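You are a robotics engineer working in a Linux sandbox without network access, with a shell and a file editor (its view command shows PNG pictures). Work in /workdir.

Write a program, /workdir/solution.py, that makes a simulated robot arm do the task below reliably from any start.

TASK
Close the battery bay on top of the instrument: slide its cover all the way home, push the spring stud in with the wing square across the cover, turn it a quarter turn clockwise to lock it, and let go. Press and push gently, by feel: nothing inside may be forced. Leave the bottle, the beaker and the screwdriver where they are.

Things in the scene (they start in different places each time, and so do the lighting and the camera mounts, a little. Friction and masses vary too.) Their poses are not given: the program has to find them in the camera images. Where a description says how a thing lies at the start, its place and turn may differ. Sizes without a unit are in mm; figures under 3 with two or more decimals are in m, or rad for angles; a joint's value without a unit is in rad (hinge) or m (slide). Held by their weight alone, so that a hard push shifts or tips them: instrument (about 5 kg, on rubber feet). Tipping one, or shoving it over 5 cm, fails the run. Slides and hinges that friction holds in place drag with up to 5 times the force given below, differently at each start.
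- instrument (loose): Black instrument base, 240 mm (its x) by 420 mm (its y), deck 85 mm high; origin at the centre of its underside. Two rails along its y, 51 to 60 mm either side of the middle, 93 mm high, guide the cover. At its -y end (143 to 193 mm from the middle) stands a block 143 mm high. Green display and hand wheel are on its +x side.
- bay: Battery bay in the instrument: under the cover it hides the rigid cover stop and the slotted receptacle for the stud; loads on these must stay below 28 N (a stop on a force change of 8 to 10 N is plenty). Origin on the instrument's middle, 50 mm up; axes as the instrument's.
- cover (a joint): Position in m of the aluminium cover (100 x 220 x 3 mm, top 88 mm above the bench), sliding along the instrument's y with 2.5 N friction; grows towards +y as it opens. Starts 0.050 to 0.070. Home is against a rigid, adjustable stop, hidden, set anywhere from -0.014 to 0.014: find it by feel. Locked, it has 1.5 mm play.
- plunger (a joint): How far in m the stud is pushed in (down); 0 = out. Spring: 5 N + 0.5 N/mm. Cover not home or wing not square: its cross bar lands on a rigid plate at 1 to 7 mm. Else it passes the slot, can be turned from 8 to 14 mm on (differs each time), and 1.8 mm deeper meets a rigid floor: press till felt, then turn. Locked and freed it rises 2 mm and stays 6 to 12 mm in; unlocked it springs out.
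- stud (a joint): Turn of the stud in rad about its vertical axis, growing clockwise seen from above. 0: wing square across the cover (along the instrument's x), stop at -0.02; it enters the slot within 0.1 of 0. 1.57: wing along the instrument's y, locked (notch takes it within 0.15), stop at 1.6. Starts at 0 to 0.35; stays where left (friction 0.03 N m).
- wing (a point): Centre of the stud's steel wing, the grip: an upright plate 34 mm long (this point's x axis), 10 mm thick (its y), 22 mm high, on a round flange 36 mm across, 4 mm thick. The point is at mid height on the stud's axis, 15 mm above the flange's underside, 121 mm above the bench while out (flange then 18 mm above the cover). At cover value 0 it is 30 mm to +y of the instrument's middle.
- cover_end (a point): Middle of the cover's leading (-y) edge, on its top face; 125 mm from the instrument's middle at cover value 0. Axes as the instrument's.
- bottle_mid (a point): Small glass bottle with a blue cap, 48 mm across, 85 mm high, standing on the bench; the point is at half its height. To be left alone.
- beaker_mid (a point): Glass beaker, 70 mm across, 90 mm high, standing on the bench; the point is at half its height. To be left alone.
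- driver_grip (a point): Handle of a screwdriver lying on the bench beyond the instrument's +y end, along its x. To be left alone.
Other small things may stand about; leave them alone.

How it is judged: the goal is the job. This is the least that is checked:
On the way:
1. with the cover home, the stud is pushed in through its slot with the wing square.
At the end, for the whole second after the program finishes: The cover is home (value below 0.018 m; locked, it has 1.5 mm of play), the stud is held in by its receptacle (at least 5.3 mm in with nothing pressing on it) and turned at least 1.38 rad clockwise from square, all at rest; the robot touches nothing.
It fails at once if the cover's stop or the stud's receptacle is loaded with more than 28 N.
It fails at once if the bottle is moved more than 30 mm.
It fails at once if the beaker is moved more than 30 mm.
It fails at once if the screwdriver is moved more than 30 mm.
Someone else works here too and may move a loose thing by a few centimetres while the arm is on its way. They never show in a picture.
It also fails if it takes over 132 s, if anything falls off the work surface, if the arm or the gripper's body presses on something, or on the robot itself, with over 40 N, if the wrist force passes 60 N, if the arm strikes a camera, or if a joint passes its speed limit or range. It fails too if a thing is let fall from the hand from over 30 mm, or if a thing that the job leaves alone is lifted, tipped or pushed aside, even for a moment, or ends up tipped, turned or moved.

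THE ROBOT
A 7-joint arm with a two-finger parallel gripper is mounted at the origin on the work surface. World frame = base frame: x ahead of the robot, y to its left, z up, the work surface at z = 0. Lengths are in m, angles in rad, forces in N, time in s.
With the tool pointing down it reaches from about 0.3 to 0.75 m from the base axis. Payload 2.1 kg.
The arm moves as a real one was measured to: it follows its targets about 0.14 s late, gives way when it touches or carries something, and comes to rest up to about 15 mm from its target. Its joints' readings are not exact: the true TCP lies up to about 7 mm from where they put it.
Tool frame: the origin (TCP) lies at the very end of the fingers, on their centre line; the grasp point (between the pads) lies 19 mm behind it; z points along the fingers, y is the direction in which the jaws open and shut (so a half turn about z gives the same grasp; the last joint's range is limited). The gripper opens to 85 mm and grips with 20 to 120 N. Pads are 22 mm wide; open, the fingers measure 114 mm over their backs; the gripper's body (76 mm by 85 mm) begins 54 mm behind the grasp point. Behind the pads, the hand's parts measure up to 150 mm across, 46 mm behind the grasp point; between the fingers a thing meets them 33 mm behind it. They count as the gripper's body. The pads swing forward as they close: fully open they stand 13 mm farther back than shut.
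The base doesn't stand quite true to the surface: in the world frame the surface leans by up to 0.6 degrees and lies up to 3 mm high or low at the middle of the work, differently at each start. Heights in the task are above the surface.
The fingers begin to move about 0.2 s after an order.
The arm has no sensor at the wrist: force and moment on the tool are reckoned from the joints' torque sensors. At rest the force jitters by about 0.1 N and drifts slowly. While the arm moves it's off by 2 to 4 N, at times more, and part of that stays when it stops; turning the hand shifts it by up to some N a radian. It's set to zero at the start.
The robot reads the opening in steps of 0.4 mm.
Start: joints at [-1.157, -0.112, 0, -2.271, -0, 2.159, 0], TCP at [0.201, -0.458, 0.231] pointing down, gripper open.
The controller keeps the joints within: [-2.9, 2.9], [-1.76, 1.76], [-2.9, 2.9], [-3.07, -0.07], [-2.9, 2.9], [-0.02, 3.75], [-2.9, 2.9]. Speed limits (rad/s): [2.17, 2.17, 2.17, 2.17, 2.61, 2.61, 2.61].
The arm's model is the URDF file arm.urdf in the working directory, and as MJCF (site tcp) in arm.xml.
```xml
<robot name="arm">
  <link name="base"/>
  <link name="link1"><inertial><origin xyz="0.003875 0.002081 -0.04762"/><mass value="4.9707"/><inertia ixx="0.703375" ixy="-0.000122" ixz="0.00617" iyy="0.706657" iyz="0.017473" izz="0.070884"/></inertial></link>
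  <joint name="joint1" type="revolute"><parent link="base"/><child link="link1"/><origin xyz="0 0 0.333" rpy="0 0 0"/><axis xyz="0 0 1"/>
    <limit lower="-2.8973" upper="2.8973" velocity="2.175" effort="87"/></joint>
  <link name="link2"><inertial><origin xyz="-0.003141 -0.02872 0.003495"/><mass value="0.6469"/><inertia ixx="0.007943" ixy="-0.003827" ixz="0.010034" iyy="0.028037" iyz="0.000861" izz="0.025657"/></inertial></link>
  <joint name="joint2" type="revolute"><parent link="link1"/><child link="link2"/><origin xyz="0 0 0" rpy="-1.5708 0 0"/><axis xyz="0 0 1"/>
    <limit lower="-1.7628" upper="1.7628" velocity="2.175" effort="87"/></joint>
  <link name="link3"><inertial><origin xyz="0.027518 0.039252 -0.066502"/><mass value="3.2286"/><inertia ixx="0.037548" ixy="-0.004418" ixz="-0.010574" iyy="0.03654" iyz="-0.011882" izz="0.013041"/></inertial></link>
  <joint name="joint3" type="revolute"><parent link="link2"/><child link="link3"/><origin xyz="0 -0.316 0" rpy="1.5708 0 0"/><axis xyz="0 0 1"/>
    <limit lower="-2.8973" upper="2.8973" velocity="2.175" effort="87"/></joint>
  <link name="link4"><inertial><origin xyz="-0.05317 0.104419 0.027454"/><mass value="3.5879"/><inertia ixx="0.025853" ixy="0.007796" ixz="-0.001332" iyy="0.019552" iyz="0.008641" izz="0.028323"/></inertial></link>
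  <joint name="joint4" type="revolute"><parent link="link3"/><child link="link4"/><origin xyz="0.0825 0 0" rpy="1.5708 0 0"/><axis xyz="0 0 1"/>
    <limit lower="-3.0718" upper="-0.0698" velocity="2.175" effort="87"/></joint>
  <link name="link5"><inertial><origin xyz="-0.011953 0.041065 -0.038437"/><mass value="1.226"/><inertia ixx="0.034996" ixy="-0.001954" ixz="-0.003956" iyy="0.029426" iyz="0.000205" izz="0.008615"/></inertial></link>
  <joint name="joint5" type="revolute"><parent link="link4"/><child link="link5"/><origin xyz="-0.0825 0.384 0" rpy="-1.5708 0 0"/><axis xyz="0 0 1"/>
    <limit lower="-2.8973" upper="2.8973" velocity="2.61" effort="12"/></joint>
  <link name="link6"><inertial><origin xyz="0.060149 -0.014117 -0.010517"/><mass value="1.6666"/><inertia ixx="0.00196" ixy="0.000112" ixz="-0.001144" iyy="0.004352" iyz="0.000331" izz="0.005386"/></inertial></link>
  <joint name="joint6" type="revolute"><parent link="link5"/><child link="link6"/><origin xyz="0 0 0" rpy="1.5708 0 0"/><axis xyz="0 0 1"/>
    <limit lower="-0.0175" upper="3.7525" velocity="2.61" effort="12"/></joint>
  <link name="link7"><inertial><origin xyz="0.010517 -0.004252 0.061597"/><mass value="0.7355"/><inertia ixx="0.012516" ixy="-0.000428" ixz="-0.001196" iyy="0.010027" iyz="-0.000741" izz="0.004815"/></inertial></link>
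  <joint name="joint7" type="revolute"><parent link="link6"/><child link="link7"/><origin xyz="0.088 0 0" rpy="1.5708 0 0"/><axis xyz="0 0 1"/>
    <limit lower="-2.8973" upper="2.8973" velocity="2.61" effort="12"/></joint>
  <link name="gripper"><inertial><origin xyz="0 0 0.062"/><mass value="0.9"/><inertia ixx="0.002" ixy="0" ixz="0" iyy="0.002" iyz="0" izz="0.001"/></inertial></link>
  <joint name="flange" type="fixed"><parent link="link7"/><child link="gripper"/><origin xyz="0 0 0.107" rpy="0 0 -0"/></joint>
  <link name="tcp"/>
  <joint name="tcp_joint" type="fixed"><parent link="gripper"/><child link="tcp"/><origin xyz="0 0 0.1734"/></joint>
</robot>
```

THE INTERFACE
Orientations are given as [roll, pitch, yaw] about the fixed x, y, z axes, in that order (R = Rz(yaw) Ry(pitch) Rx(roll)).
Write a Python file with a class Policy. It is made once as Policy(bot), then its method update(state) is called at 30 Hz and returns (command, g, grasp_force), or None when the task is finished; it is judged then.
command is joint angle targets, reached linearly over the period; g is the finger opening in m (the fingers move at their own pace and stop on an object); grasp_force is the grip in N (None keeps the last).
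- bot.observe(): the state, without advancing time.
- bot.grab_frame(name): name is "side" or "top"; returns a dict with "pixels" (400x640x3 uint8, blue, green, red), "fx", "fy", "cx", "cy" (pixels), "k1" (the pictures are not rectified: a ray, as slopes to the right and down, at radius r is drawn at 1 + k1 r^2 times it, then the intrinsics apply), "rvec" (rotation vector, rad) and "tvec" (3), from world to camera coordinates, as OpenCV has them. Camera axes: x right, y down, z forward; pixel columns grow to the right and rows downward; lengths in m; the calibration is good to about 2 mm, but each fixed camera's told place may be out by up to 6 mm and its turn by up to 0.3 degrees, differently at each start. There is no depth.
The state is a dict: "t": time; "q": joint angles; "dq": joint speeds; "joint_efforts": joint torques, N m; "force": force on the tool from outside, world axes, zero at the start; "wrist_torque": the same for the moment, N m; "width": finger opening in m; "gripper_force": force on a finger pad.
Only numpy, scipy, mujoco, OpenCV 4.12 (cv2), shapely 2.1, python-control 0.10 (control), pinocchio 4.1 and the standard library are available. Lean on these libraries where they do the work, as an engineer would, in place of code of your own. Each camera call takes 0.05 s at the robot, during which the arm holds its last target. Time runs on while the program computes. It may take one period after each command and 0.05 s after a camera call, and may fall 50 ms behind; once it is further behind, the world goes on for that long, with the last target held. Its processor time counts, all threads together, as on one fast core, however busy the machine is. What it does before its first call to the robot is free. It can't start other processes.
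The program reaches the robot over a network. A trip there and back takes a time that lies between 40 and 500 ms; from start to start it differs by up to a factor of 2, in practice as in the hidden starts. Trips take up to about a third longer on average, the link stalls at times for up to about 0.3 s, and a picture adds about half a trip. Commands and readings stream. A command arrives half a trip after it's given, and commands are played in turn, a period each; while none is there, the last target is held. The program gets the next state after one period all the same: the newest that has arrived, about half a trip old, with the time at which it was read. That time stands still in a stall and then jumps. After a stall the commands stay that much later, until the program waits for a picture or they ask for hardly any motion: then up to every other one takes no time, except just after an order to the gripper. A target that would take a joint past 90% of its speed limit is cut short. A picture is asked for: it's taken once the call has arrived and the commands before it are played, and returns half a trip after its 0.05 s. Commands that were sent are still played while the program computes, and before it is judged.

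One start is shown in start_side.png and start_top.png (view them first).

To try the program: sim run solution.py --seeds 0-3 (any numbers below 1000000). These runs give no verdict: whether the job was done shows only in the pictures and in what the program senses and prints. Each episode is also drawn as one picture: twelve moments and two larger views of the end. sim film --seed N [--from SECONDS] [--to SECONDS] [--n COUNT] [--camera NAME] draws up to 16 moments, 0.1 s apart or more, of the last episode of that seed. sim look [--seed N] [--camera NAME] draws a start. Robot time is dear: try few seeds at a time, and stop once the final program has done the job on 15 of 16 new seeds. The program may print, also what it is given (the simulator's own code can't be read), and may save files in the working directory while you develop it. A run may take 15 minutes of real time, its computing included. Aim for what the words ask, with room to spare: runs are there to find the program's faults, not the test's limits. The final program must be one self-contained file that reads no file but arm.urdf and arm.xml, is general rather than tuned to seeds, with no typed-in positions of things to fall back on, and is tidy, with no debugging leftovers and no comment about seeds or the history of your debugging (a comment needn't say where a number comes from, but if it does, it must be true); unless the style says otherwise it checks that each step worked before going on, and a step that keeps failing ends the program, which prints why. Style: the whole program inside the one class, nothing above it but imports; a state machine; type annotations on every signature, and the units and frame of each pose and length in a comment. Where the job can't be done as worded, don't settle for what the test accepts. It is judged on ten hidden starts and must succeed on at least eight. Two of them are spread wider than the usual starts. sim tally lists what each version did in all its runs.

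View /workdir/start_side.png

View /workdir/start_top.png

```bash
cd /workdir; ls -la; cat arm.xml; sim --help; nproc; python -V
```

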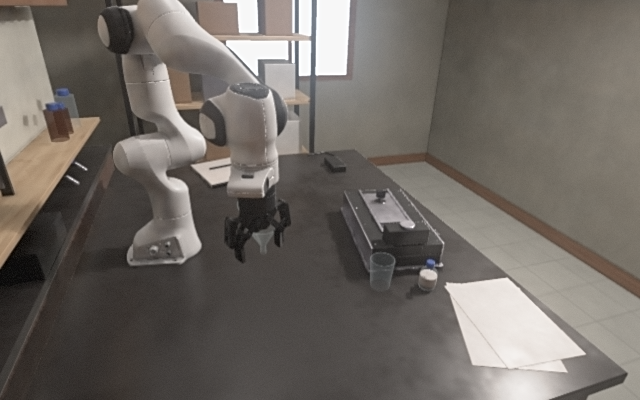

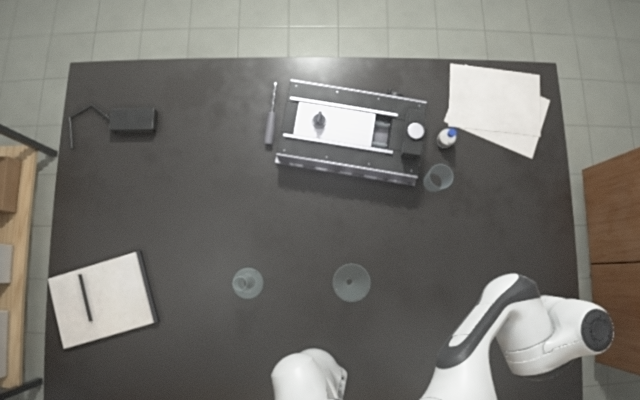

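```text
total 632
drwxr-xr-x  3 agent agent   4096 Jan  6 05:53 .
drwxr-xr-x 23 root  root    4096 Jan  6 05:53 ..
-rw-r--r--  1 agent agent   3563 Jan  1  1970 arm.urdf
-rw-r--r--  1 agent agent   2528 Jan  1  1970 arm.xml
drwxr-xr-x  2 agent agent   4096 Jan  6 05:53 pics
-rw-r--r--  1 agent agent 318163 Jan  1  1970 start_side.png
-rw-r--r--  1 agent agent 306217 Jan  1  1970 start_top.png
<mujoco model="arm">
  <compiler angle="radian" eulerseq="XYZ"/>
  <worldbody>
    <body name="link1" pos="0 0 0.333" euler="0 0 0">
      <joint name="joint1" axis="0 0 1" range="-2.8973 2.8973" armature="0.258"/>
      <inertial pos="0.003875 0.002081 -0.04762" mass="4.9707" fullinertia="0.703375 0.706657 0.070884 -0.000122 0.00617 0.017473"/>
      <body name="link2" pos="0 0 0" euler="-1.5708 0 0">
        <joint name="joint2" axis="0 0 1" range="-1.7628 1.7628" armature="0.307"/>
        <inertial pos="-0.003141 -0.02872 0.003495" mass="0.6469" fullinertia="0.007943 0.028037 0.025657 -0.003827 0.010034 0.000861"/>
        <body name="link3" pos="0 -0.316 0" euler="1.5708 0 0">
          <joint name="joint3" axis="0 0 1" range="-2.8973 2.8973" armature="0.185"/>
          <inertial pos="0.027518 0.039252 -0.066502" mass="3.2286" fullinertia="0.037548 0.03654 0.013041 -0.004418 -0.010574 -0.011882"/>
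          <body name="link4" pos="0.0825 0 0" euler="1.5708 0 0">
            <joint name="joint4" axis="0 0 1" range="-3.0718 -0.0698" armature="0.19"/>
            <inertial pos="-0.05317 0.104419 0.027454" mass="3.5879" fullinertia="0.025853 0.019552 0.028323 0.007796 -0.001332 0.008641"/>
            <body name="link5" pos="-0.0825 0.384 0" euler="-1.5708 0 0">
              <joint name="joint5" axis="0 0 1" range="-2.8973 2.8973" armature="0.03"/>
              <inertial pos="-0.011953 0.041065 -0.038437" mass="1.226" fullinertia="0.034996 0.029426 0.008615 -0.001954 -0.003956 0.000205"/>
              <body name="link6" pos="0 0 0" euler="1.5708 0 0">
                <joint name="joint6" axis="0 0 1" range="-0.0175 3.7525" armature="0.056"/>
                <inertial pos="0.060149 -0.014117 -0.010517" mass="1.6666" fullinertia="0.00196 0.004352 0.005386 0.000112 -0.001144 0.000331"/>
                <body name="link7" pos="0.088 0 0" euler="1.5708 0 0">
                  <joint name="joint7" axis="0 0 1" range="-2.8973 2.8973" armature="0.037"/>
                  <inertial pos="0.010517 -0.004252 0.061597" mass="0.7355" fullinertia="0.012516 0.010027 0.004815 -0.000428 -0.001196 -0.000741"/>
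                  <body name="gripper" pos="0 0 0.107" euler="0 0 -0">
                    <inertial pos="0 0 0.062" mass="0.9" diaginertia="0.002 0.002 0.001"/>
                    <site name="tcp" pos="0 0 0.1734"/>
                  </body>
                </body>
              </body>
            </body>
          </body>
        </body>
      </body>
    </body>
  </worldbody>
</mujoco>usage: sim [-h] {run,look,film,tally} ...

positional arguments:
  {run,look,film,tally}

options:
  -h, --help            show this help message and exit
4
Python 3.13.15
```

```bash
cd /workdir; for c in run look film tally; do sim $c --help; done; ls pics; python -c "
import cv2
a=cv2.imread('start_top.png')[60:210,250:470]; b=cv2.imread('start_side.png')[165:305,320:470]
cv2.imwrite('/tmp/a.png',cv2.resize(a,None,fx=6,fy=6,interpolation=cv2.INTER_CUBIC));cv2.imwrite('/tmp/b.png',cv2.resize(b,None,fx=7,fy=7,interpolation=cv2.INTER_CUBIC))"
```

View /tmp/a.png

View /tmp/b.png

```text
usage: sim run [-h] [--seeds SEEDS] [--film] program

positional arguments:
  program

options:
  -h, --help     show this help message and exit
  --seeds SEEDS
  --film
usage: sim look [-h] [--seed SEED] [--camera CAMERA]

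options:
  -h, --help       show this help message and exit
  --seed SEED
  --camera CAMERA
usage: sim film [-h] [--seed SEED] [--from START] [--to STOP] [--n N]
                [--camera CAMERA]

options:
  -h, --help       show this help message and exit
  --seed SEED
  --from START
  --to STOP
  --n N
  --camera CAMERA
usage: sim tally [-h] [program]

positional arguments:
  program

options:
  -h, --help  show this help message and exit
```

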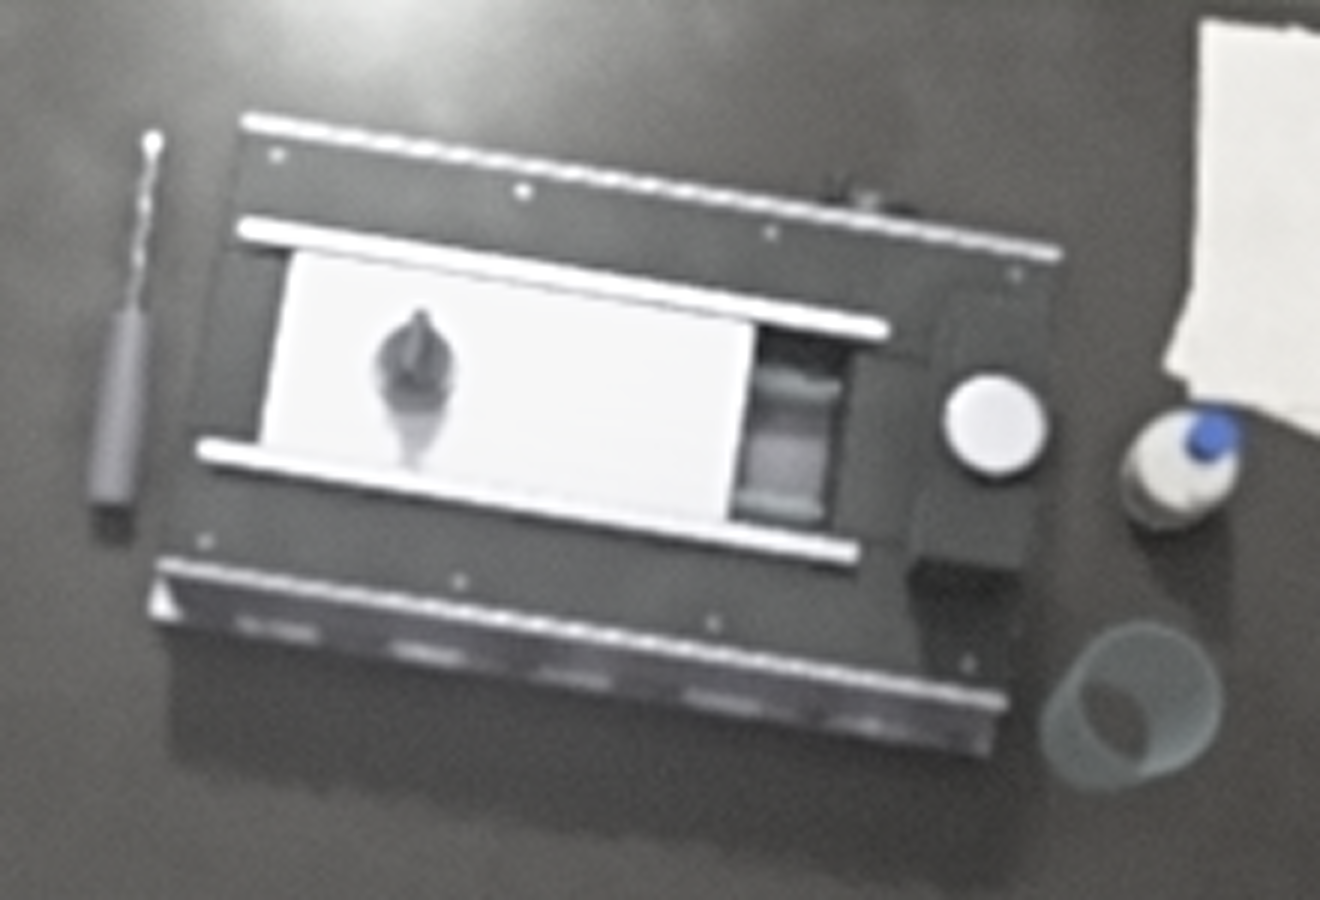

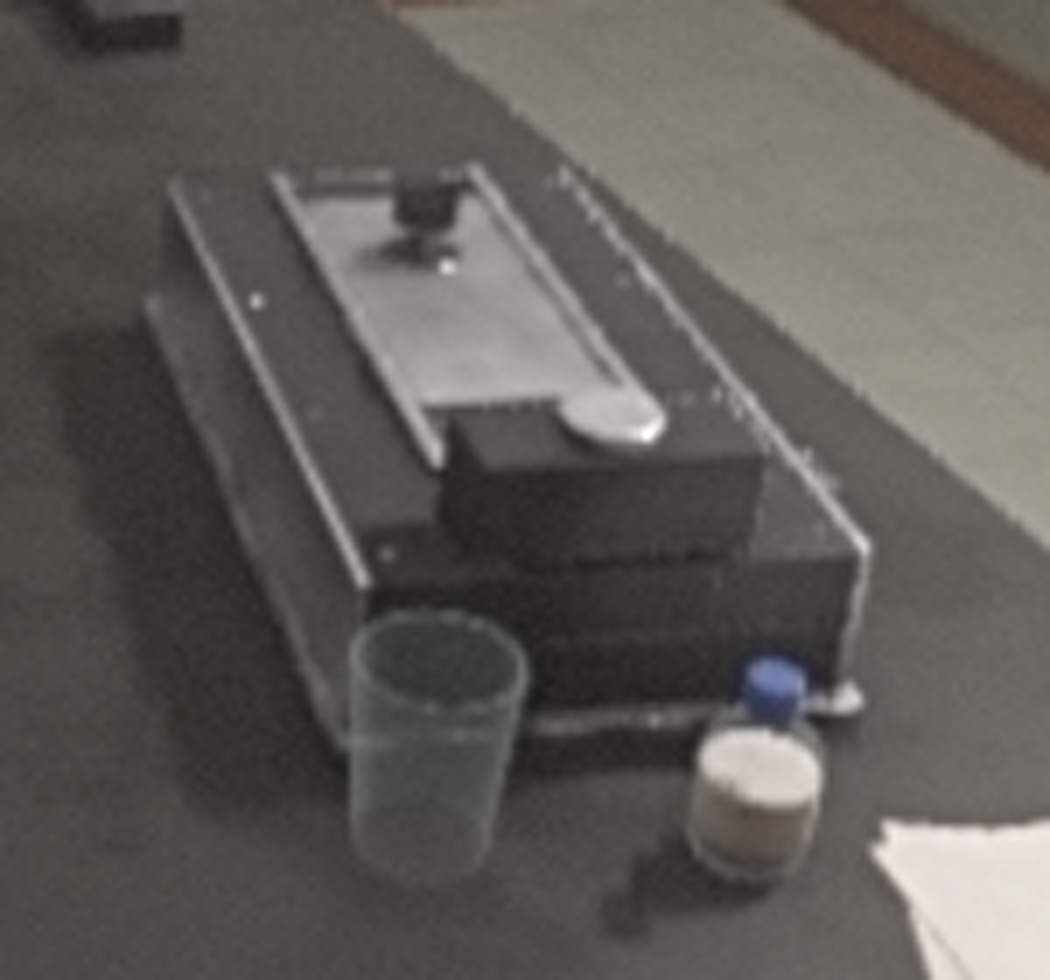

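```bash
cd /workdir; mkdir -p dev/data; cat > dev/grab.py <<'E'
import numpy as np, pickle, time, os
class Policy:
    def __init__(s,bot):
        s.bot=bot; s.n=0
        st=bot.observe(); print(st)
        d={}
        for n in ('top','side'):
            d[n]=[]
            for i in range(3):
                d[n].append(bot.grab_frame(n)); print(bot.observe()['t'])
            print({k:v for k,v in d[n][0].items() if k!='pixels'})
        pickle.dump(d,open('/workdir/dev/data/g%d.pkl'%time.time_ns(),'wb'))
    def update(s,st):
        return None
E
time sim run dev/grab.py --seeds 0-3; ls dev/data pics; for s in 4 5 6 7 8 9 10 11 12 13 14 15; do sim look --seed $s --camera top; done
```

```text
seed 0: ran (5.92 s)
  peaks (forces smoothed over 0.04 s; joint_speed as a share of its limit): {'wrist_N': 0.05, 'joint_speed': 0.0}
  printed:
    {'t': 0.0, 'q': array([-1.15700605e+00, -1.10597242e-01,  3.49781375e-05, -2.27051611e+00,
           -3.76046579e-08,  2.15909788e+00,  1.15741058e-05]), 'dq': array([-0.00237649,  0.00014372, -0.00209994,  0.00076927,  0.00113923,
            0.00337068,  0.00033255]), 'joint_efforts': array([ -0.06375023, -26.20329897,  -0.15141715,  22.55099184,
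             0.57795367,   2.51375396,  -0.06666829]), 'force': array([0., 0., 0.]), 'wrist_torque': array([-0.00339271, -0.00219453, -0.00510317]), 'gripper_force': 0.0, 'width': 0.085409}
    0.5167
    1.2583
    2.1083
    {'fx': 430.06796213141746, 'fy': 430.06796213141746, 'cx': 318.8080522566281, 'cy': 198.96123522690087, 'k1': -0.11098011194308462, 'rvec': array([ 2.12053615, -2.13678557,  0.18301262]), 'tvec': array([-0.02065041,  0.5063512 ,  1.15342335])}
    2.8583
    3.675
    4.375
    {'fx': 389.7426048546376, 'fy': 389.7426048546376, 'cx': 320.70818938015515, 'cy': 200.07332082892754, 'k1': -0.013912608228653369, 'rvec': array([ 2.00134191, -0.33131585,  0.21618003]), 'tvec': array([-0.47969088,  0.14731762,  1.2538464 ])}
seed 1: ran (6.14 s)
  peaks (forces smoothed over 0.04 s; joint_speed as a share of its limit): {'wrist_N': 0.08, 'joint_speed': 0.0}
  printed:
    {'t': 0.0, 'q': array([-1.15699881e+00, -1.10587505e-01,  1.49879219e-06, -2.27052171e+00,
            2.02154520e-06,  2.15911779e+00, -3.16477065e-06]), 'dq': array([-0.00207331, -0.00014611,  0.00245455,  0.00219037,  0.00167721,
            0.00312497,  0.00124542]), 'joint_efforts': array([  0.20287605, -26.2555764 ,   0.14242538,  22.53775101,
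             0.58516902,   2.51131562,  -0.06795595]), 'force': array([0., 0., 0.]), 'wrist_torque': array([ 0.00503586, -0.01152181,  0.00340884]), 'gripper_force': 0.0, 'width': 0.085409}
    0.5417
    1.2167
    2.175
    {'fx': 430.06796213141746, 'fy': 430.06796213141746, 'cx': 318.8080522566281, 'cy': 198.96123522690087, 'k1': -0.11098011194308462, 'rvec': array([ 2.10739489, -2.15043328,  0.1847031 ]), 'tvec': array([9.80849165e-04, 5.02840203e-01, 1.17413734e+00])}
    2.9583
    3.7917
    4.5583
    {'fx': 389.7426048546376, 'fy': 389.7426048546376, 'cx': 320.70818938015515, 'cy': 200.07332082892754, 'k1': -0.013912608228653369, 'rvec': array([ 2.01318607, -0.37439787,  0.18433182]), 'tvec': array([-0.46807644,  0.16886349,  1.2509452 ])}
seed 2: ran (5.81 s)
  peaks (forces smoothed over 0.04 s; joint_speed as a share of its limit): {'wrist_N': 0.07, 'joint_speed': 0.0}
  printed:
    {'t': 0.0, 'q': array([-1.15698881e+00, -1.10590572e-01,  3.75703084e-05, -2.27051712e+00,
           -6.04837749e-06,  2.15912308e+00,  1.75042703e-06]), 'dq': array([ 0.00149361,  0.0004267 ,  0.00146117, -0.00220983,  0.00107598,
            0.0006694 ,  0.00050396]), 'joint_efforts': array([ -0.12659858, -26.19006029,  -0.22744348,  22.55505977,
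             0.57971958,   2.51526687,  -0.07417278]), 'force': array([0., 0., 0.]), 'wrist_torque': array([ 0.00126826,  0.00661661, -0.00360365]), 'gripper_force': 0.0, 'width': 0.085409}
    0.4667
    1.25
    1.9917
    {'fx': 430.06796213141746, 'fy': 430.06796213141746, 'cx': 318.8080522566281, 'cy': 198.96123522690087, 'k1': -0.11098011194308462, 'rvec': array([ 2.15294045, -2.11827476,  0.21382045]), 'tvec': array([-0.03173916,  0.50818184,  1.17419822])}
    2.7833
    3.4667
    4.2833
    {'fx': 389.7426048546376, 'fy': 389.7426048546376, 'cx': 320.70818938015515, 'cy': 200.07332082892754, 'k1': -0.013912608228653369, 'rvec': array([ 2.0266398 , -0.34752   ,  0.22680805]), 'tvec': array([-0.48773567,  0.14856115,  1.25150807])}
seed 3: ran (5.18 s)
  peaks (forces smoothed over 0.04 s; joint_speed as a share of its limit): {'wrist_N': 0.05, 'joint_speed': 0.0}
  printed:
    {'t': 0.0, 'q': array([-1.15699430e+00, -1.10584969e-01,  4.87161162e-05, -2.27051356e+00,
            1.19357025e-05,  2.15911394e+00,  4.11377768e-06]), 'dq': array([ 2.53826808e-04,  1.65351310e-03, -4.79943370e-04, -8.68601600e-04,
            2.55265065e-05, -1.46111195e-03,  3.33088408e-05]), 'joint_efforts': array([ -0.27013907, -26.362377  ,  -0.39051876,  22.48697274,
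             0.57576289,   2.50498968,  -0.06443179]), 'force': array([0., 0., 0.]), 'wrist_torque': array([-0.00335158, -0.0046593 , -0.00712488]), 'gripper_force': 0.0, 'width': 0.085409}
    0.4417
    1.1417
    1.7667
    {'fx': 430.06796213141746, 'fy': 430.06796213141746, 'cx': 318.8080522566281, 'cy': 198.96123522690087, 'k1': -0.11098011194308462, 'rvec': array([ 2.15766331, -2.10962463,  0.15730299]), 'tvec': array([-0.00858442,  0.48475637,  1.1826102 ])}
    2.3417
    2.9917
    3.65
    {'fx': 389.7426048546376, 'fy': 389.7426048546376, 'cx': 320.70818938015515, 'cy': 200.07332082892754, 'k1': -0.013912608228653369, 'rvec': array([ 2.00366753, -0.33566158,  0.23686685]), 'tvec': array([-0.46694038,  0.14410917,  1.2304451 ])}
4 run
dev/data:
g1799214872219260231.pkl
g1799214872791424602.pkl
g1799214872996486053.pkl
g1799214873373797328.pkl

pics:
picture: /workdir/pics/look_1.png
picture: /workdir/pics/look_2.png
picture: /workdir/pics/look_3.png
picture: /workdir/pics/look_4.png
picture: /workdir/pics/look_5.png
picture: /workdir/pics/look_6.png
picture: /workdir/pics/look_7.png
picture: /workdir/pics/look_8.png
picture: /workdir/pics/look_9.png
picture: /workdir/pics/look_10.png
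picture: /workdir/pics/look_11.png
picture: /workdir/pics/look_12.png

real	0m11.500s
user	0m0.031s
sys	0m0.004s
```

```bash
cd /workdir; python -c "
import cv2,numpy as np
I=[cv2.imread(f'pics/look_{i}.png') for i in range(1,13)];print(I[0].shape)
I=[cv2.resize(i,(640,400)) for i in I]
cv2.imwrite('/tmp/a.png',np.vstack([np.hstack(I[i:i+3]) for i in range(0,12,3)]))"
```

View /tmp/a.png

```text
(400, 640, 3)
```

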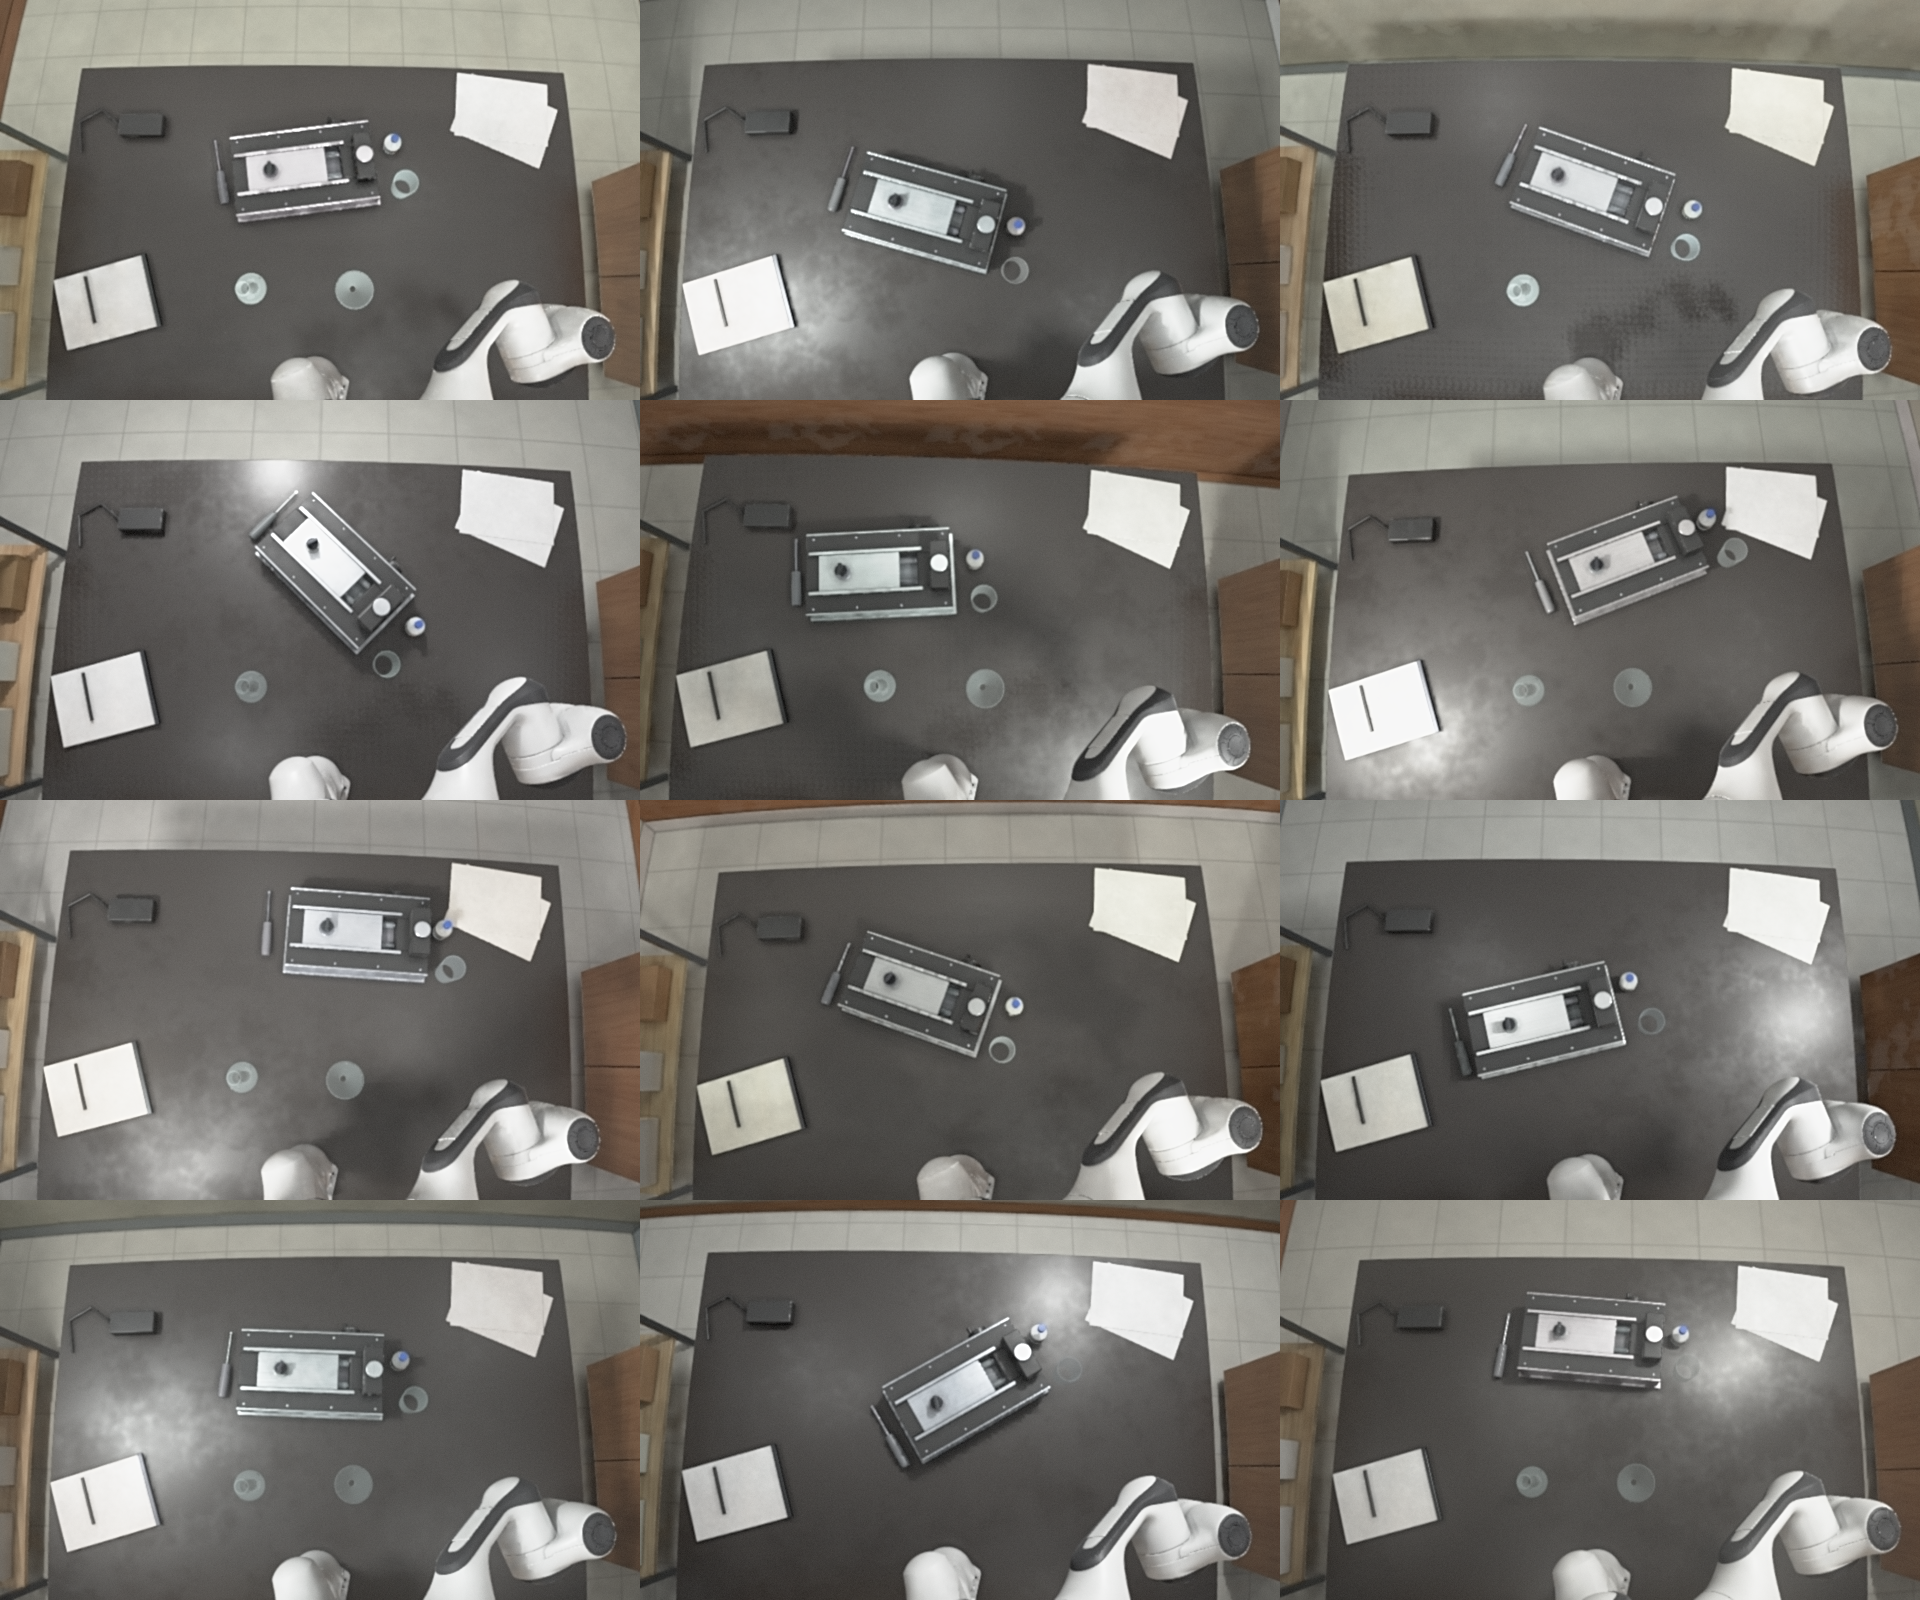

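```bash
cd /workdir; cat > dev/vis0.py <<'E'
import cv2,numpy as np,pickle,glob,time
def proj(f,P):
    R=cv2.Rodrigues(f['rvec'])[0]; c=P@R.T+f['tvec']; s=c[...,:2]/c[...,2:]
    s=s*(1+f['k1']*(s**2).sum(-1,keepdims=True)); return (s*[f['fx'],f['fy']]+[f['cx'],f['cy']]).astype(np.float32)
def rect(f,img,pose,xs,ys,z):
    X,Y=np.meshgrid(xs,ys,indexing='ij'); c,s=np.cos(pose[2]),np.sin(pose[2])
    P=np.stack([pose[0]+c*X-s*Y,pose[1]+s*X+c*Y,np.full_like(X,z)],-1)
    return cv2.remap(img,proj(f,P),None,cv2.INTER_CUBIC)
if __name__=='__main__':
  out=[]
  for fn in sorted(glob.glob('dev/data/g*.pkl')):
    d=pickle.load(open(fn,'rb')); f=d['top'][0]
    for n in d: print(n,-cv2.Rodrigues(d[n][0]['rvec'])[0].T@d[n][0]['tvec'])
    g=cv2.cvtColor(f['pixels'],cv2.COLOR_BGR2GRAY).astype(np.float32)
    xs=np.arange(0.1,0.95,.004); ys=np.arange(-.6,.6,.004); t0=time.time()
    W=rect(f,g,(0,0,0),xs,ys,.09); best=(-1,)
    u=np.arange(-45,46)*.004; U,V=np.meshgrid(u,u,indexing='ij')
    for a in np.radians(np.arange(-90,90,4)):
        x=np.cos(a)*U+np.sin(a)*V; y=-np.sin(a)*U+np.cos(a)*V
        T=((abs(x)<.06)&(abs(y)<.11)).astype(np.float32); M=((abs(x)<.1)&(abs(y)<.14)).astype(np.float32)
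        T[np.hypot(x,y-.045)<.018]=0
        T=(T-T[M>0].mean())*M
        r=cv2.matchTemplate(W,T,cv2.TM_CCORR); _,m,_,l=cv2.minMaxLoc(r)
        if m>best[0] and abs(l[0]-105)<70: best=(m,xs[l[1]+45],ys[l[0]+45],a)
    print(best,time.time()-t0)
    im=np.mean([x['pixels'] for x in d['top']],0).astype(np.uint8)
    out.append(rect(f,im,best[1:],np.arange(-.16,.16,.0005),np.arange(-.3,.2,.0005),.09))
  cv2.imwrite('/tmp/a.png',np.vstack([np.hstack(out[:2]),np.hstack(out[2:])]))
E
python dev/vis0.py
```

View /tmp/a.png

```text
top [ 0.29242564 -0.01350097  1.24416008]
side [ 0.07541415 -1.1353759   0.67677928]
(86687.4375, np.float64(0.4520000000000003), np.float64(-0.14799999999999958), np.float64(0.17453292519943295)) 0.06910538673400879
top [ 0.28957144 -0.00176739  1.24665267]
side [ 0.09721265 -1.14398443  0.7127961 ]
(76479.265625, np.float64(0.4760000000000003), np.float64(-0.03999999999999948), np.float64(-0.3839724354387525)) 0.07007026672363281
top [ 0.29063224 -0.00938913  1.24374132]
side [ 0.10801275 -1.14255548  0.7038285 ]
(84659.546875, np.float64(0.4720000000000003), np.float64(0.20000000000000073), np.float64(0.24434609527920614)) 0.055553436279296875
top [ 0.29805322 -0.0274547   1.22377037]
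side [ 0.10274865 -1.16108327  0.68210334]
(105107.6015625, np.float64(0.5800000000000004), np.float64(-0.13999999999999957), np.float64(-0.8726646259971648)) 0.05525088310241699
```

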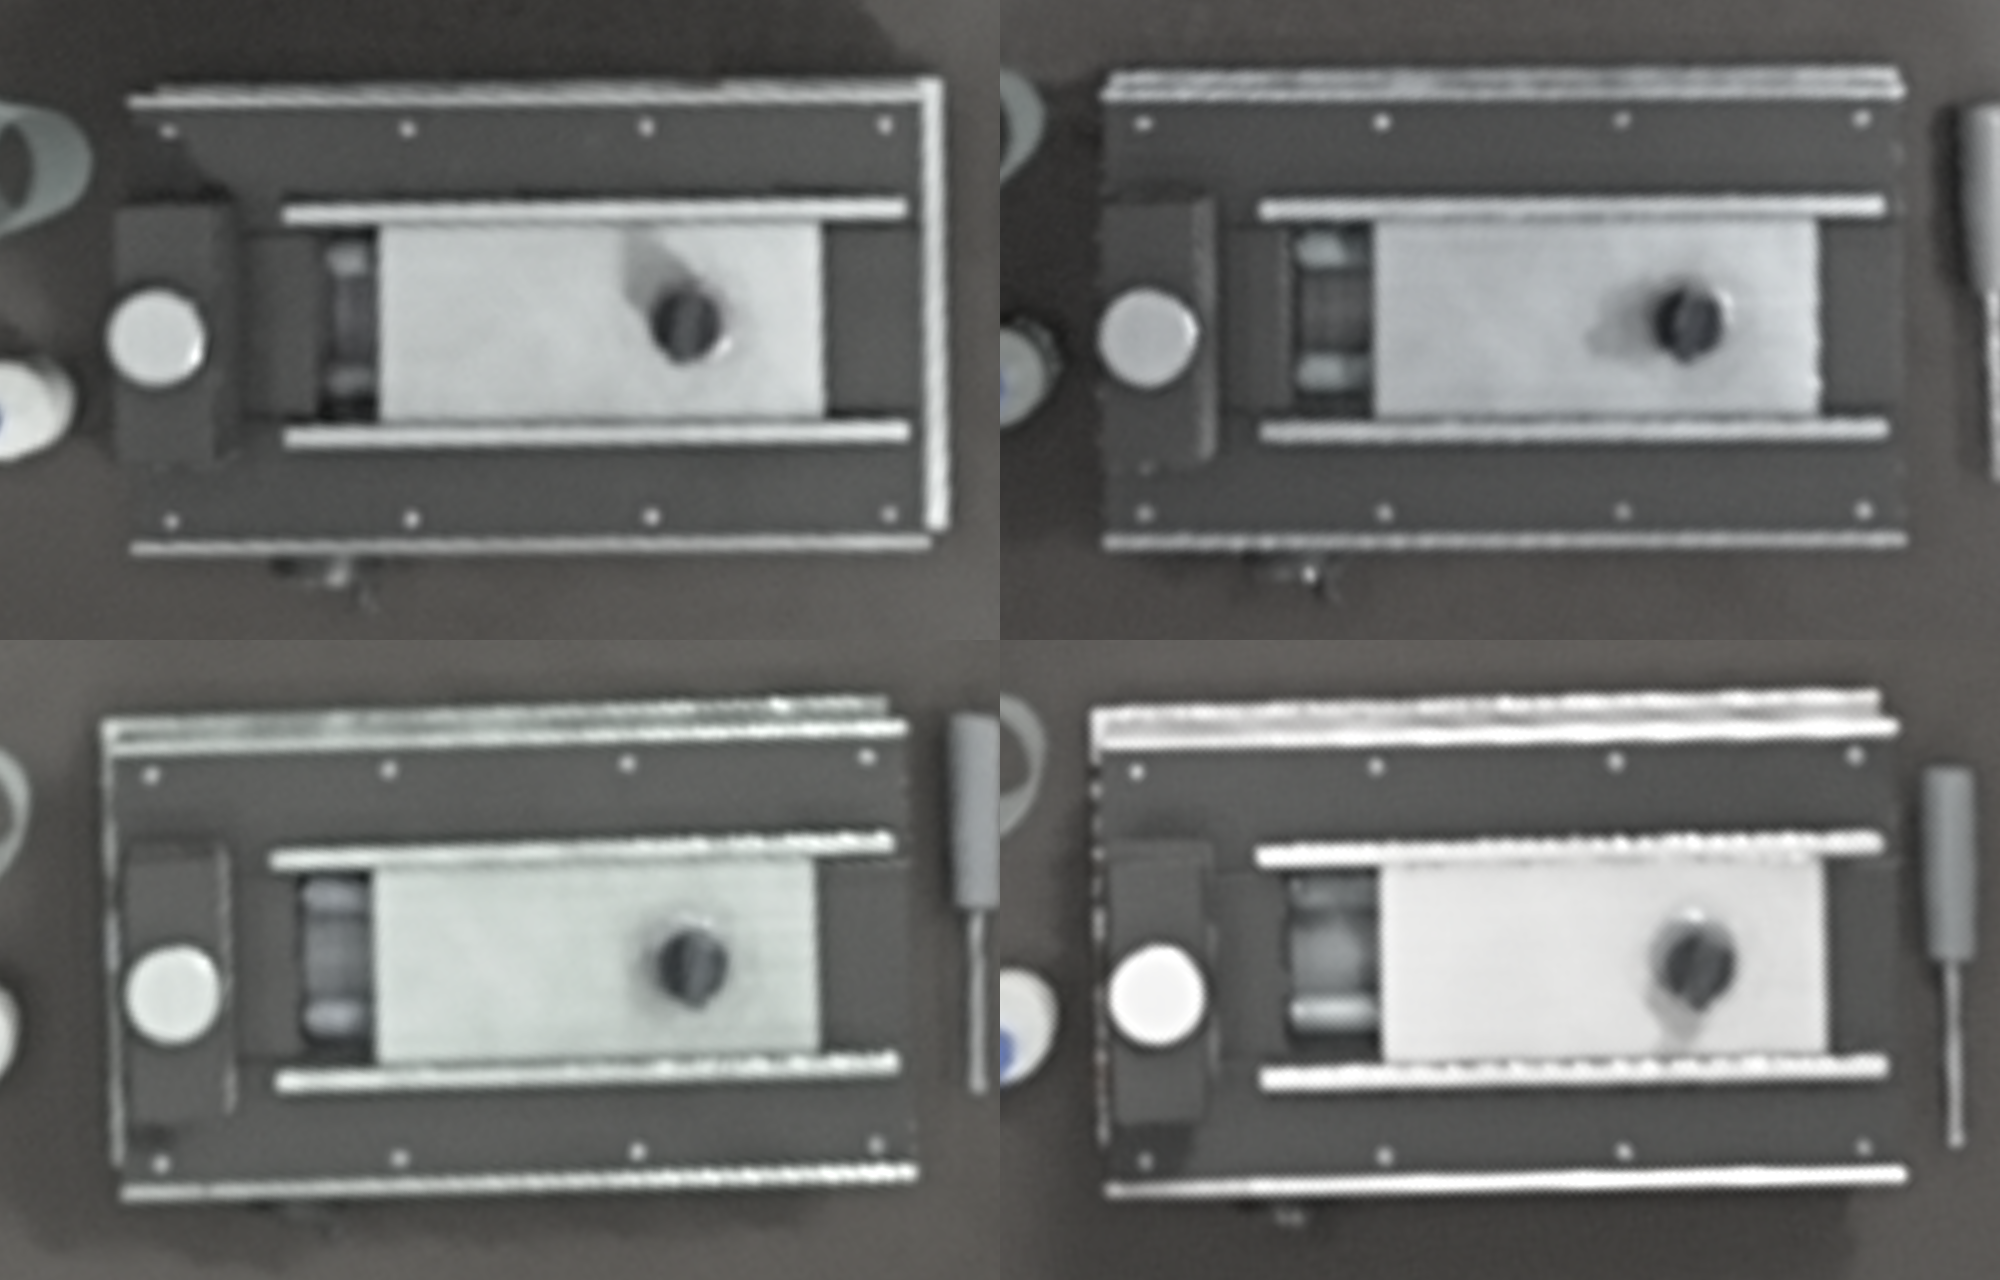

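```bash
cd /workdir; cat > dev/vis1.py <<'E'
import cv2,numpy as np,pickle,glob,time
from scipy import ndimage, optimize
from vis0 import proj,rect
def place(pose,P):
    c,s=np.cos(pose[2]),np.sin(pose[2])
    return P@np.array([[c,s,0],[-s,c,0],[0,0,1]])+[pose[0],pose[1],0]
def gray(f): return cv2.cvtColor(f['pixels'],cv2.COLOR_BGR2GRAY).astype(np.float32)
def coarse(f):
    st=.005
    x,y=np.meshgrid(np.arange(-115,116)*.001,np.arange(-200,201)*.001,indexing='ij')
    T=((abs(x)<.05)&(abs(y-.045)<.11))|((abs(abs(x)-.0555)<.0045)&(abs(y-.0335)<.156))|(abs(abs(x)-.111)<.002)|(np.hypot(x,y+.175)<.022)
    T&=np.hypot(x,y-.09)>.018
    T=cv2.resize(T.astype(np.float32),(81,47),interpolation=cv2.INTER_AREA)
    u=np.arange(-130,131)*st
    W=rect(f,cv2.GaussianBlur(gray(f),(0,0),.7),(.5,0,0),u,u,.09); res=[]
    for a in np.arange(-180,180,4.):
        M=cv2.getRotationMatrix2D((130,130),a,1)
        r=cv2.matchTemplate(cv2.warpAffine(W,M,W.shape,flags=cv2.INTER_LINEAR|cv2.WARP_INVERSE_MAP),T,cv2.TM_CCOEFF_NORMED)
        _,m,_,l=cv2.minMaxLoc(r); c,rr=M@[l[0]+40,l[1]+23,1]
        res.append((m,.5+(rr-130)*st,(c-130)*st,np.radians(a)))
    res.sort(reverse=True)
    other=next(r for r in res if abs(r[3]-res[0][3])>.4)
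    return res[0],other[0]
def edges(c):
    E=[]
    def add(a,b,n,k): 
        p=np.linspace(a,b,k); E.append(np.stack([p-.002*np.array(n),p+.002*np.array(n)]))
    for s in(-1,1):
        add((s*.06,-.115,.093),(s*.06,.18,.093),(s,0,0),40)
        add((s*.051,-.115,.093),(s*.051,-.085,.093),(-s,0,0),8)
        add((s*.109,-.19,.086),(s*.109,.19,.086),(-s,0,0),25)
        add((s*.054,-.122,.093),(s*.057,-.122,.093),(0,-1,0),4)
        add((s*.054,.189,.093),(s*.057,.189,.093),(0,1,0),4)
        add((-.04,c-.015+s*.11,.088),(.04,c-.015+s*.11,.088),(0,s,0),20)
    return np.concatenate(E,1)
def contrast(f,g,p):
    uv=proj(f,place(p,edges(p[3]))).astype(float)
    v=ndimage.map_coordinates(g,[uv[...,1],uv[...,0]],order=1,mode='nearest'); return v[0]-v[1]
def refine(f,p):
    sc=np.array([.003,.003,.02,.005]); p=np.array(p)
    for sig in (2,.8):
        g=cv2.GaussianBlur(gray(f),(0,0),sig)
        r=optimize.minimize(lambda d:-contrast(f,g,p+d*sc).mean(),np.zeros(4),method='Nelder-Mead',options=dict(initial_simplex=np.vstack([np.zeros(4),np.eye(4)]),xatol=.02,fatol=.01))
        p=p+r.x*sc
    return p,-r.fun,(contrast(f,g,p)>8).mean()
if __name__=='__main__':
  np.set_printoptions(precision=4,suppress=True)
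  D=[pickle.load(open(fn,'rb')) for fn in sorted(glob.glob('dev/data/g*.pkl'))]
  F=[f for d in D for f in d['top'][:2]]+[dict(D[0]['top'][0],pixels=cv2.imread(p)) for p in sorted(glob.glob('pics/look*'))+['start_top.png']]
  out=[]
  for i,f in enumerate(F):
    t=time.time(); b,o=coarse(f); t1=time.time(); r=refine(f,[*b[1:],.06]); print(np.array(b),round(o,2),r,round(t1-t,2),round(time.time()-t1,2))
    if i<8: print('   side',refine(D[i//2]['side'][i%2],r[0]))
    im=rect(f,f['pixels'],r[0],np.arange(-.13,.13,.001),np.arange(-.22,.22,.001),.09)
    for p in edges(r[0][3]).mean(0): cv2.circle(im,(round((p[1]+.22)*1000),round((p[0]+.13)*1000)),1,(0,0,255),-1)
    out.append(im)
  out=out[1:]
  cv2.imwrite('/tmp/a.png',np.vstack([np.hstack(out[i:i+4]) for i in range(0,20,4)]))
E
OMP_NUM_THREADS=1 python dev/vis1.py
```

View /tmp/a.png

```text
[ 0.913   0.4641 -0.1917  0.2094] 0.78 (array([ 0.4593, -0.1828,  0.1845,  0.0506]), np.float64(56.85024642944336), np.float64(1.0)) 0.22 0.08
   side (array([ 0.459 , -0.2068,  0.1884,  0.0644]), np.float64(28.55722999572754), np.float64(0.698019801980198))
[ 0.913   0.4641 -0.1917  0.2094] 0.78 (array([ 0.4593, -0.1828,  0.1845,  0.0506]), np.float64(56.8158073425293), np.float64(1.0)) 0.22 0.08
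   side (array([ 0.4594, -0.2087,  0.187 ,  0.0665]), np.float64(28.607378005981445), np.float64(0.693069306930693))
[ 0.9006  0.4581 -0.0859 -0.3491] 0.78 (array([ 0.4572, -0.0836, -0.3781,  0.0606]), np.float64(50.34145736694336), np.float64(1.0)) 0.23 0.09
   side (array([ 0.4519, -0.0842, -0.3777,  0.0066]), np.float64(20.01019859313965), np.float64(0.6831683168316832))
[ 0.9005  0.4581 -0.0859 -0.3491] 0.78 (array([ 0.4572, -0.0835, -0.3781,  0.0605]), np.float64(50.344688415527344), np.float64(1.0)) 0.22 0.07
   side (array([ 0.4519, -0.0842, -0.3776,  0.0067]), np.float64(20.008838653564453), np.float64(0.6831683168316832))
[0.8789 0.4861 0.1573 0.2793] 0.78 (array([0.483 , 0.1597, 0.2732, 0.0549]), np.float64(59.479454040527344), np.float64(1.0)) 0.22 0.09
   side (array([0.4884, 0.1281, 0.2777, 0.0657]), np.float64(4.8853559494018555), np.float64(0.29207920792079206))
[0.8788 0.4861 0.1573 0.2793] 0.79 (array([0.483 , 0.1597, 0.273 , 0.0549]), np.float64(59.613609313964844), np.float64(1.0)) 0.22 0.08
   side (array([0.4862, 0.1359, 0.2762, 0.0579]), np.float64(5.010863780975342), np.float64(0.3118811881188119))
[ 0.858   0.5443 -0.1687 -0.8378] 0.77 (array([ 0.5437, -0.1705, -0.851 ,  0.0638]), np.float64(75.20088195800781), np.float64(1.0)) 0.22 0.08
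   side (array([ 0.5381, -0.1728, -0.8468,  0.0635]), np.float64(29.86395263671875), np.float64(0.9158415841584159))
[ 0.8581  0.5443 -0.1687 -0.8378] 0.77 (array([ 0.5436, -0.1706, -0.8507,  0.0639]), np.float64(75.1049575805664), np.float64(1.0)) 0.22 0.08
   side (array([ 0.5382, -0.1728, -0.8468,  0.0635]), np.float64(29.955228805541992), np.float64(0.9158415841584159))
[0.8395 0.5687 0.05   0.1396] 0.76 (array([0.5666, 0.0488, 0.1492, 0.0606]), np.float64(55.66947555541992), np.float64(0.9207920792079208)) 0.22 0.08
[0.875 0.555 0.02  0.   ] 0.8 (array([ 0.5555,  0.0285, -0.0185,  0.0502]), np.float64(57.3856086730957), np.float64(1.0)) 0.21 0.07
[ 0.8558  0.5106 -0.017   0.5585] 0.78 (array([ 0.512 , -0.0171,  0.5411,  0.0617]), np.float64(57.464542388916016), np.float64(1.0)) 0.21 0.07
[ 0.8567  0.6621  0.0238 -0.0698] 0.79 (array([ 0.6588,  0.0272, -0.0678,  0.0593]), np.float64(53.384315490722656), np.float64(1.0)) 0.21 0.07
[ 0.8556  0.4424  0.0893 -0.2793] 0.8 (array([ 0.4463,  0.0983, -0.2491,  0.049 ]), np.float64(63.68272018432617), np.float64(1.0)) 0.21 0.09
[ 0.89    0.5103  0.0282 -0.3491] 0.8 (array([ 0.5076,  0.0215, -0.3245,  0.0693]), np.float64(59.79287338256836), np.float64(1.0)) 0.22 0.09
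[ 0.8853  0.5678 -0.0377 -0.7679] 0.76 (array([ 0.569 , -0.0366, -0.7591,  0.0544]), np.float64(62.012115478515625), np.float64(1.0)) 0.22 0.08
[0.8974 0.5538 0.2343 0.0698] 0.81 (array([0.5528, 0.229 , 0.0694, 0.0705]), np.float64(52.937137603759766), np.float64(1.0)) 0.22 0.09
[ 0.865   0.6041 -0.0741  0.4189] 0.77 (array([ 0.6038, -0.0744,  0.3944,  0.0629]), np.float64(50.5059928894043), np.float64(0.9851485148514851)) 0.21 0.08
[ 0.8693  0.6733 -0.1023 -0.0698] 0.82 (array([ 0.6747, -0.1032, -0.0529,  0.0593]), np.float64(60.561222076416016), np.float64(1.0)) 0.21 0.07
[ 0.8167  0.4987  0.1044 -0.2793] 0.78 (array([ 0.5011,  0.1153, -0.3137,  0.0502]), np.float64(46.44427490234375), np.float64(1.0)) 0.22 0.09
[0.9236 0.4243 0.1551 0.2793] 0.83 (array([0.4223, 0.1604, 0.2568, 0.0542]), np.float64(63.73577880859375), np.float64(1.0)) 0.21 0.07
[ 0.8637  0.6854 -0.0816 -0.1396] 0.81 (array([ 0.6847, -0.0864, -0.1462,  0.0656]), np.float64(63.52949523925781), np.float64(1.0)) 0.22 0.08
```

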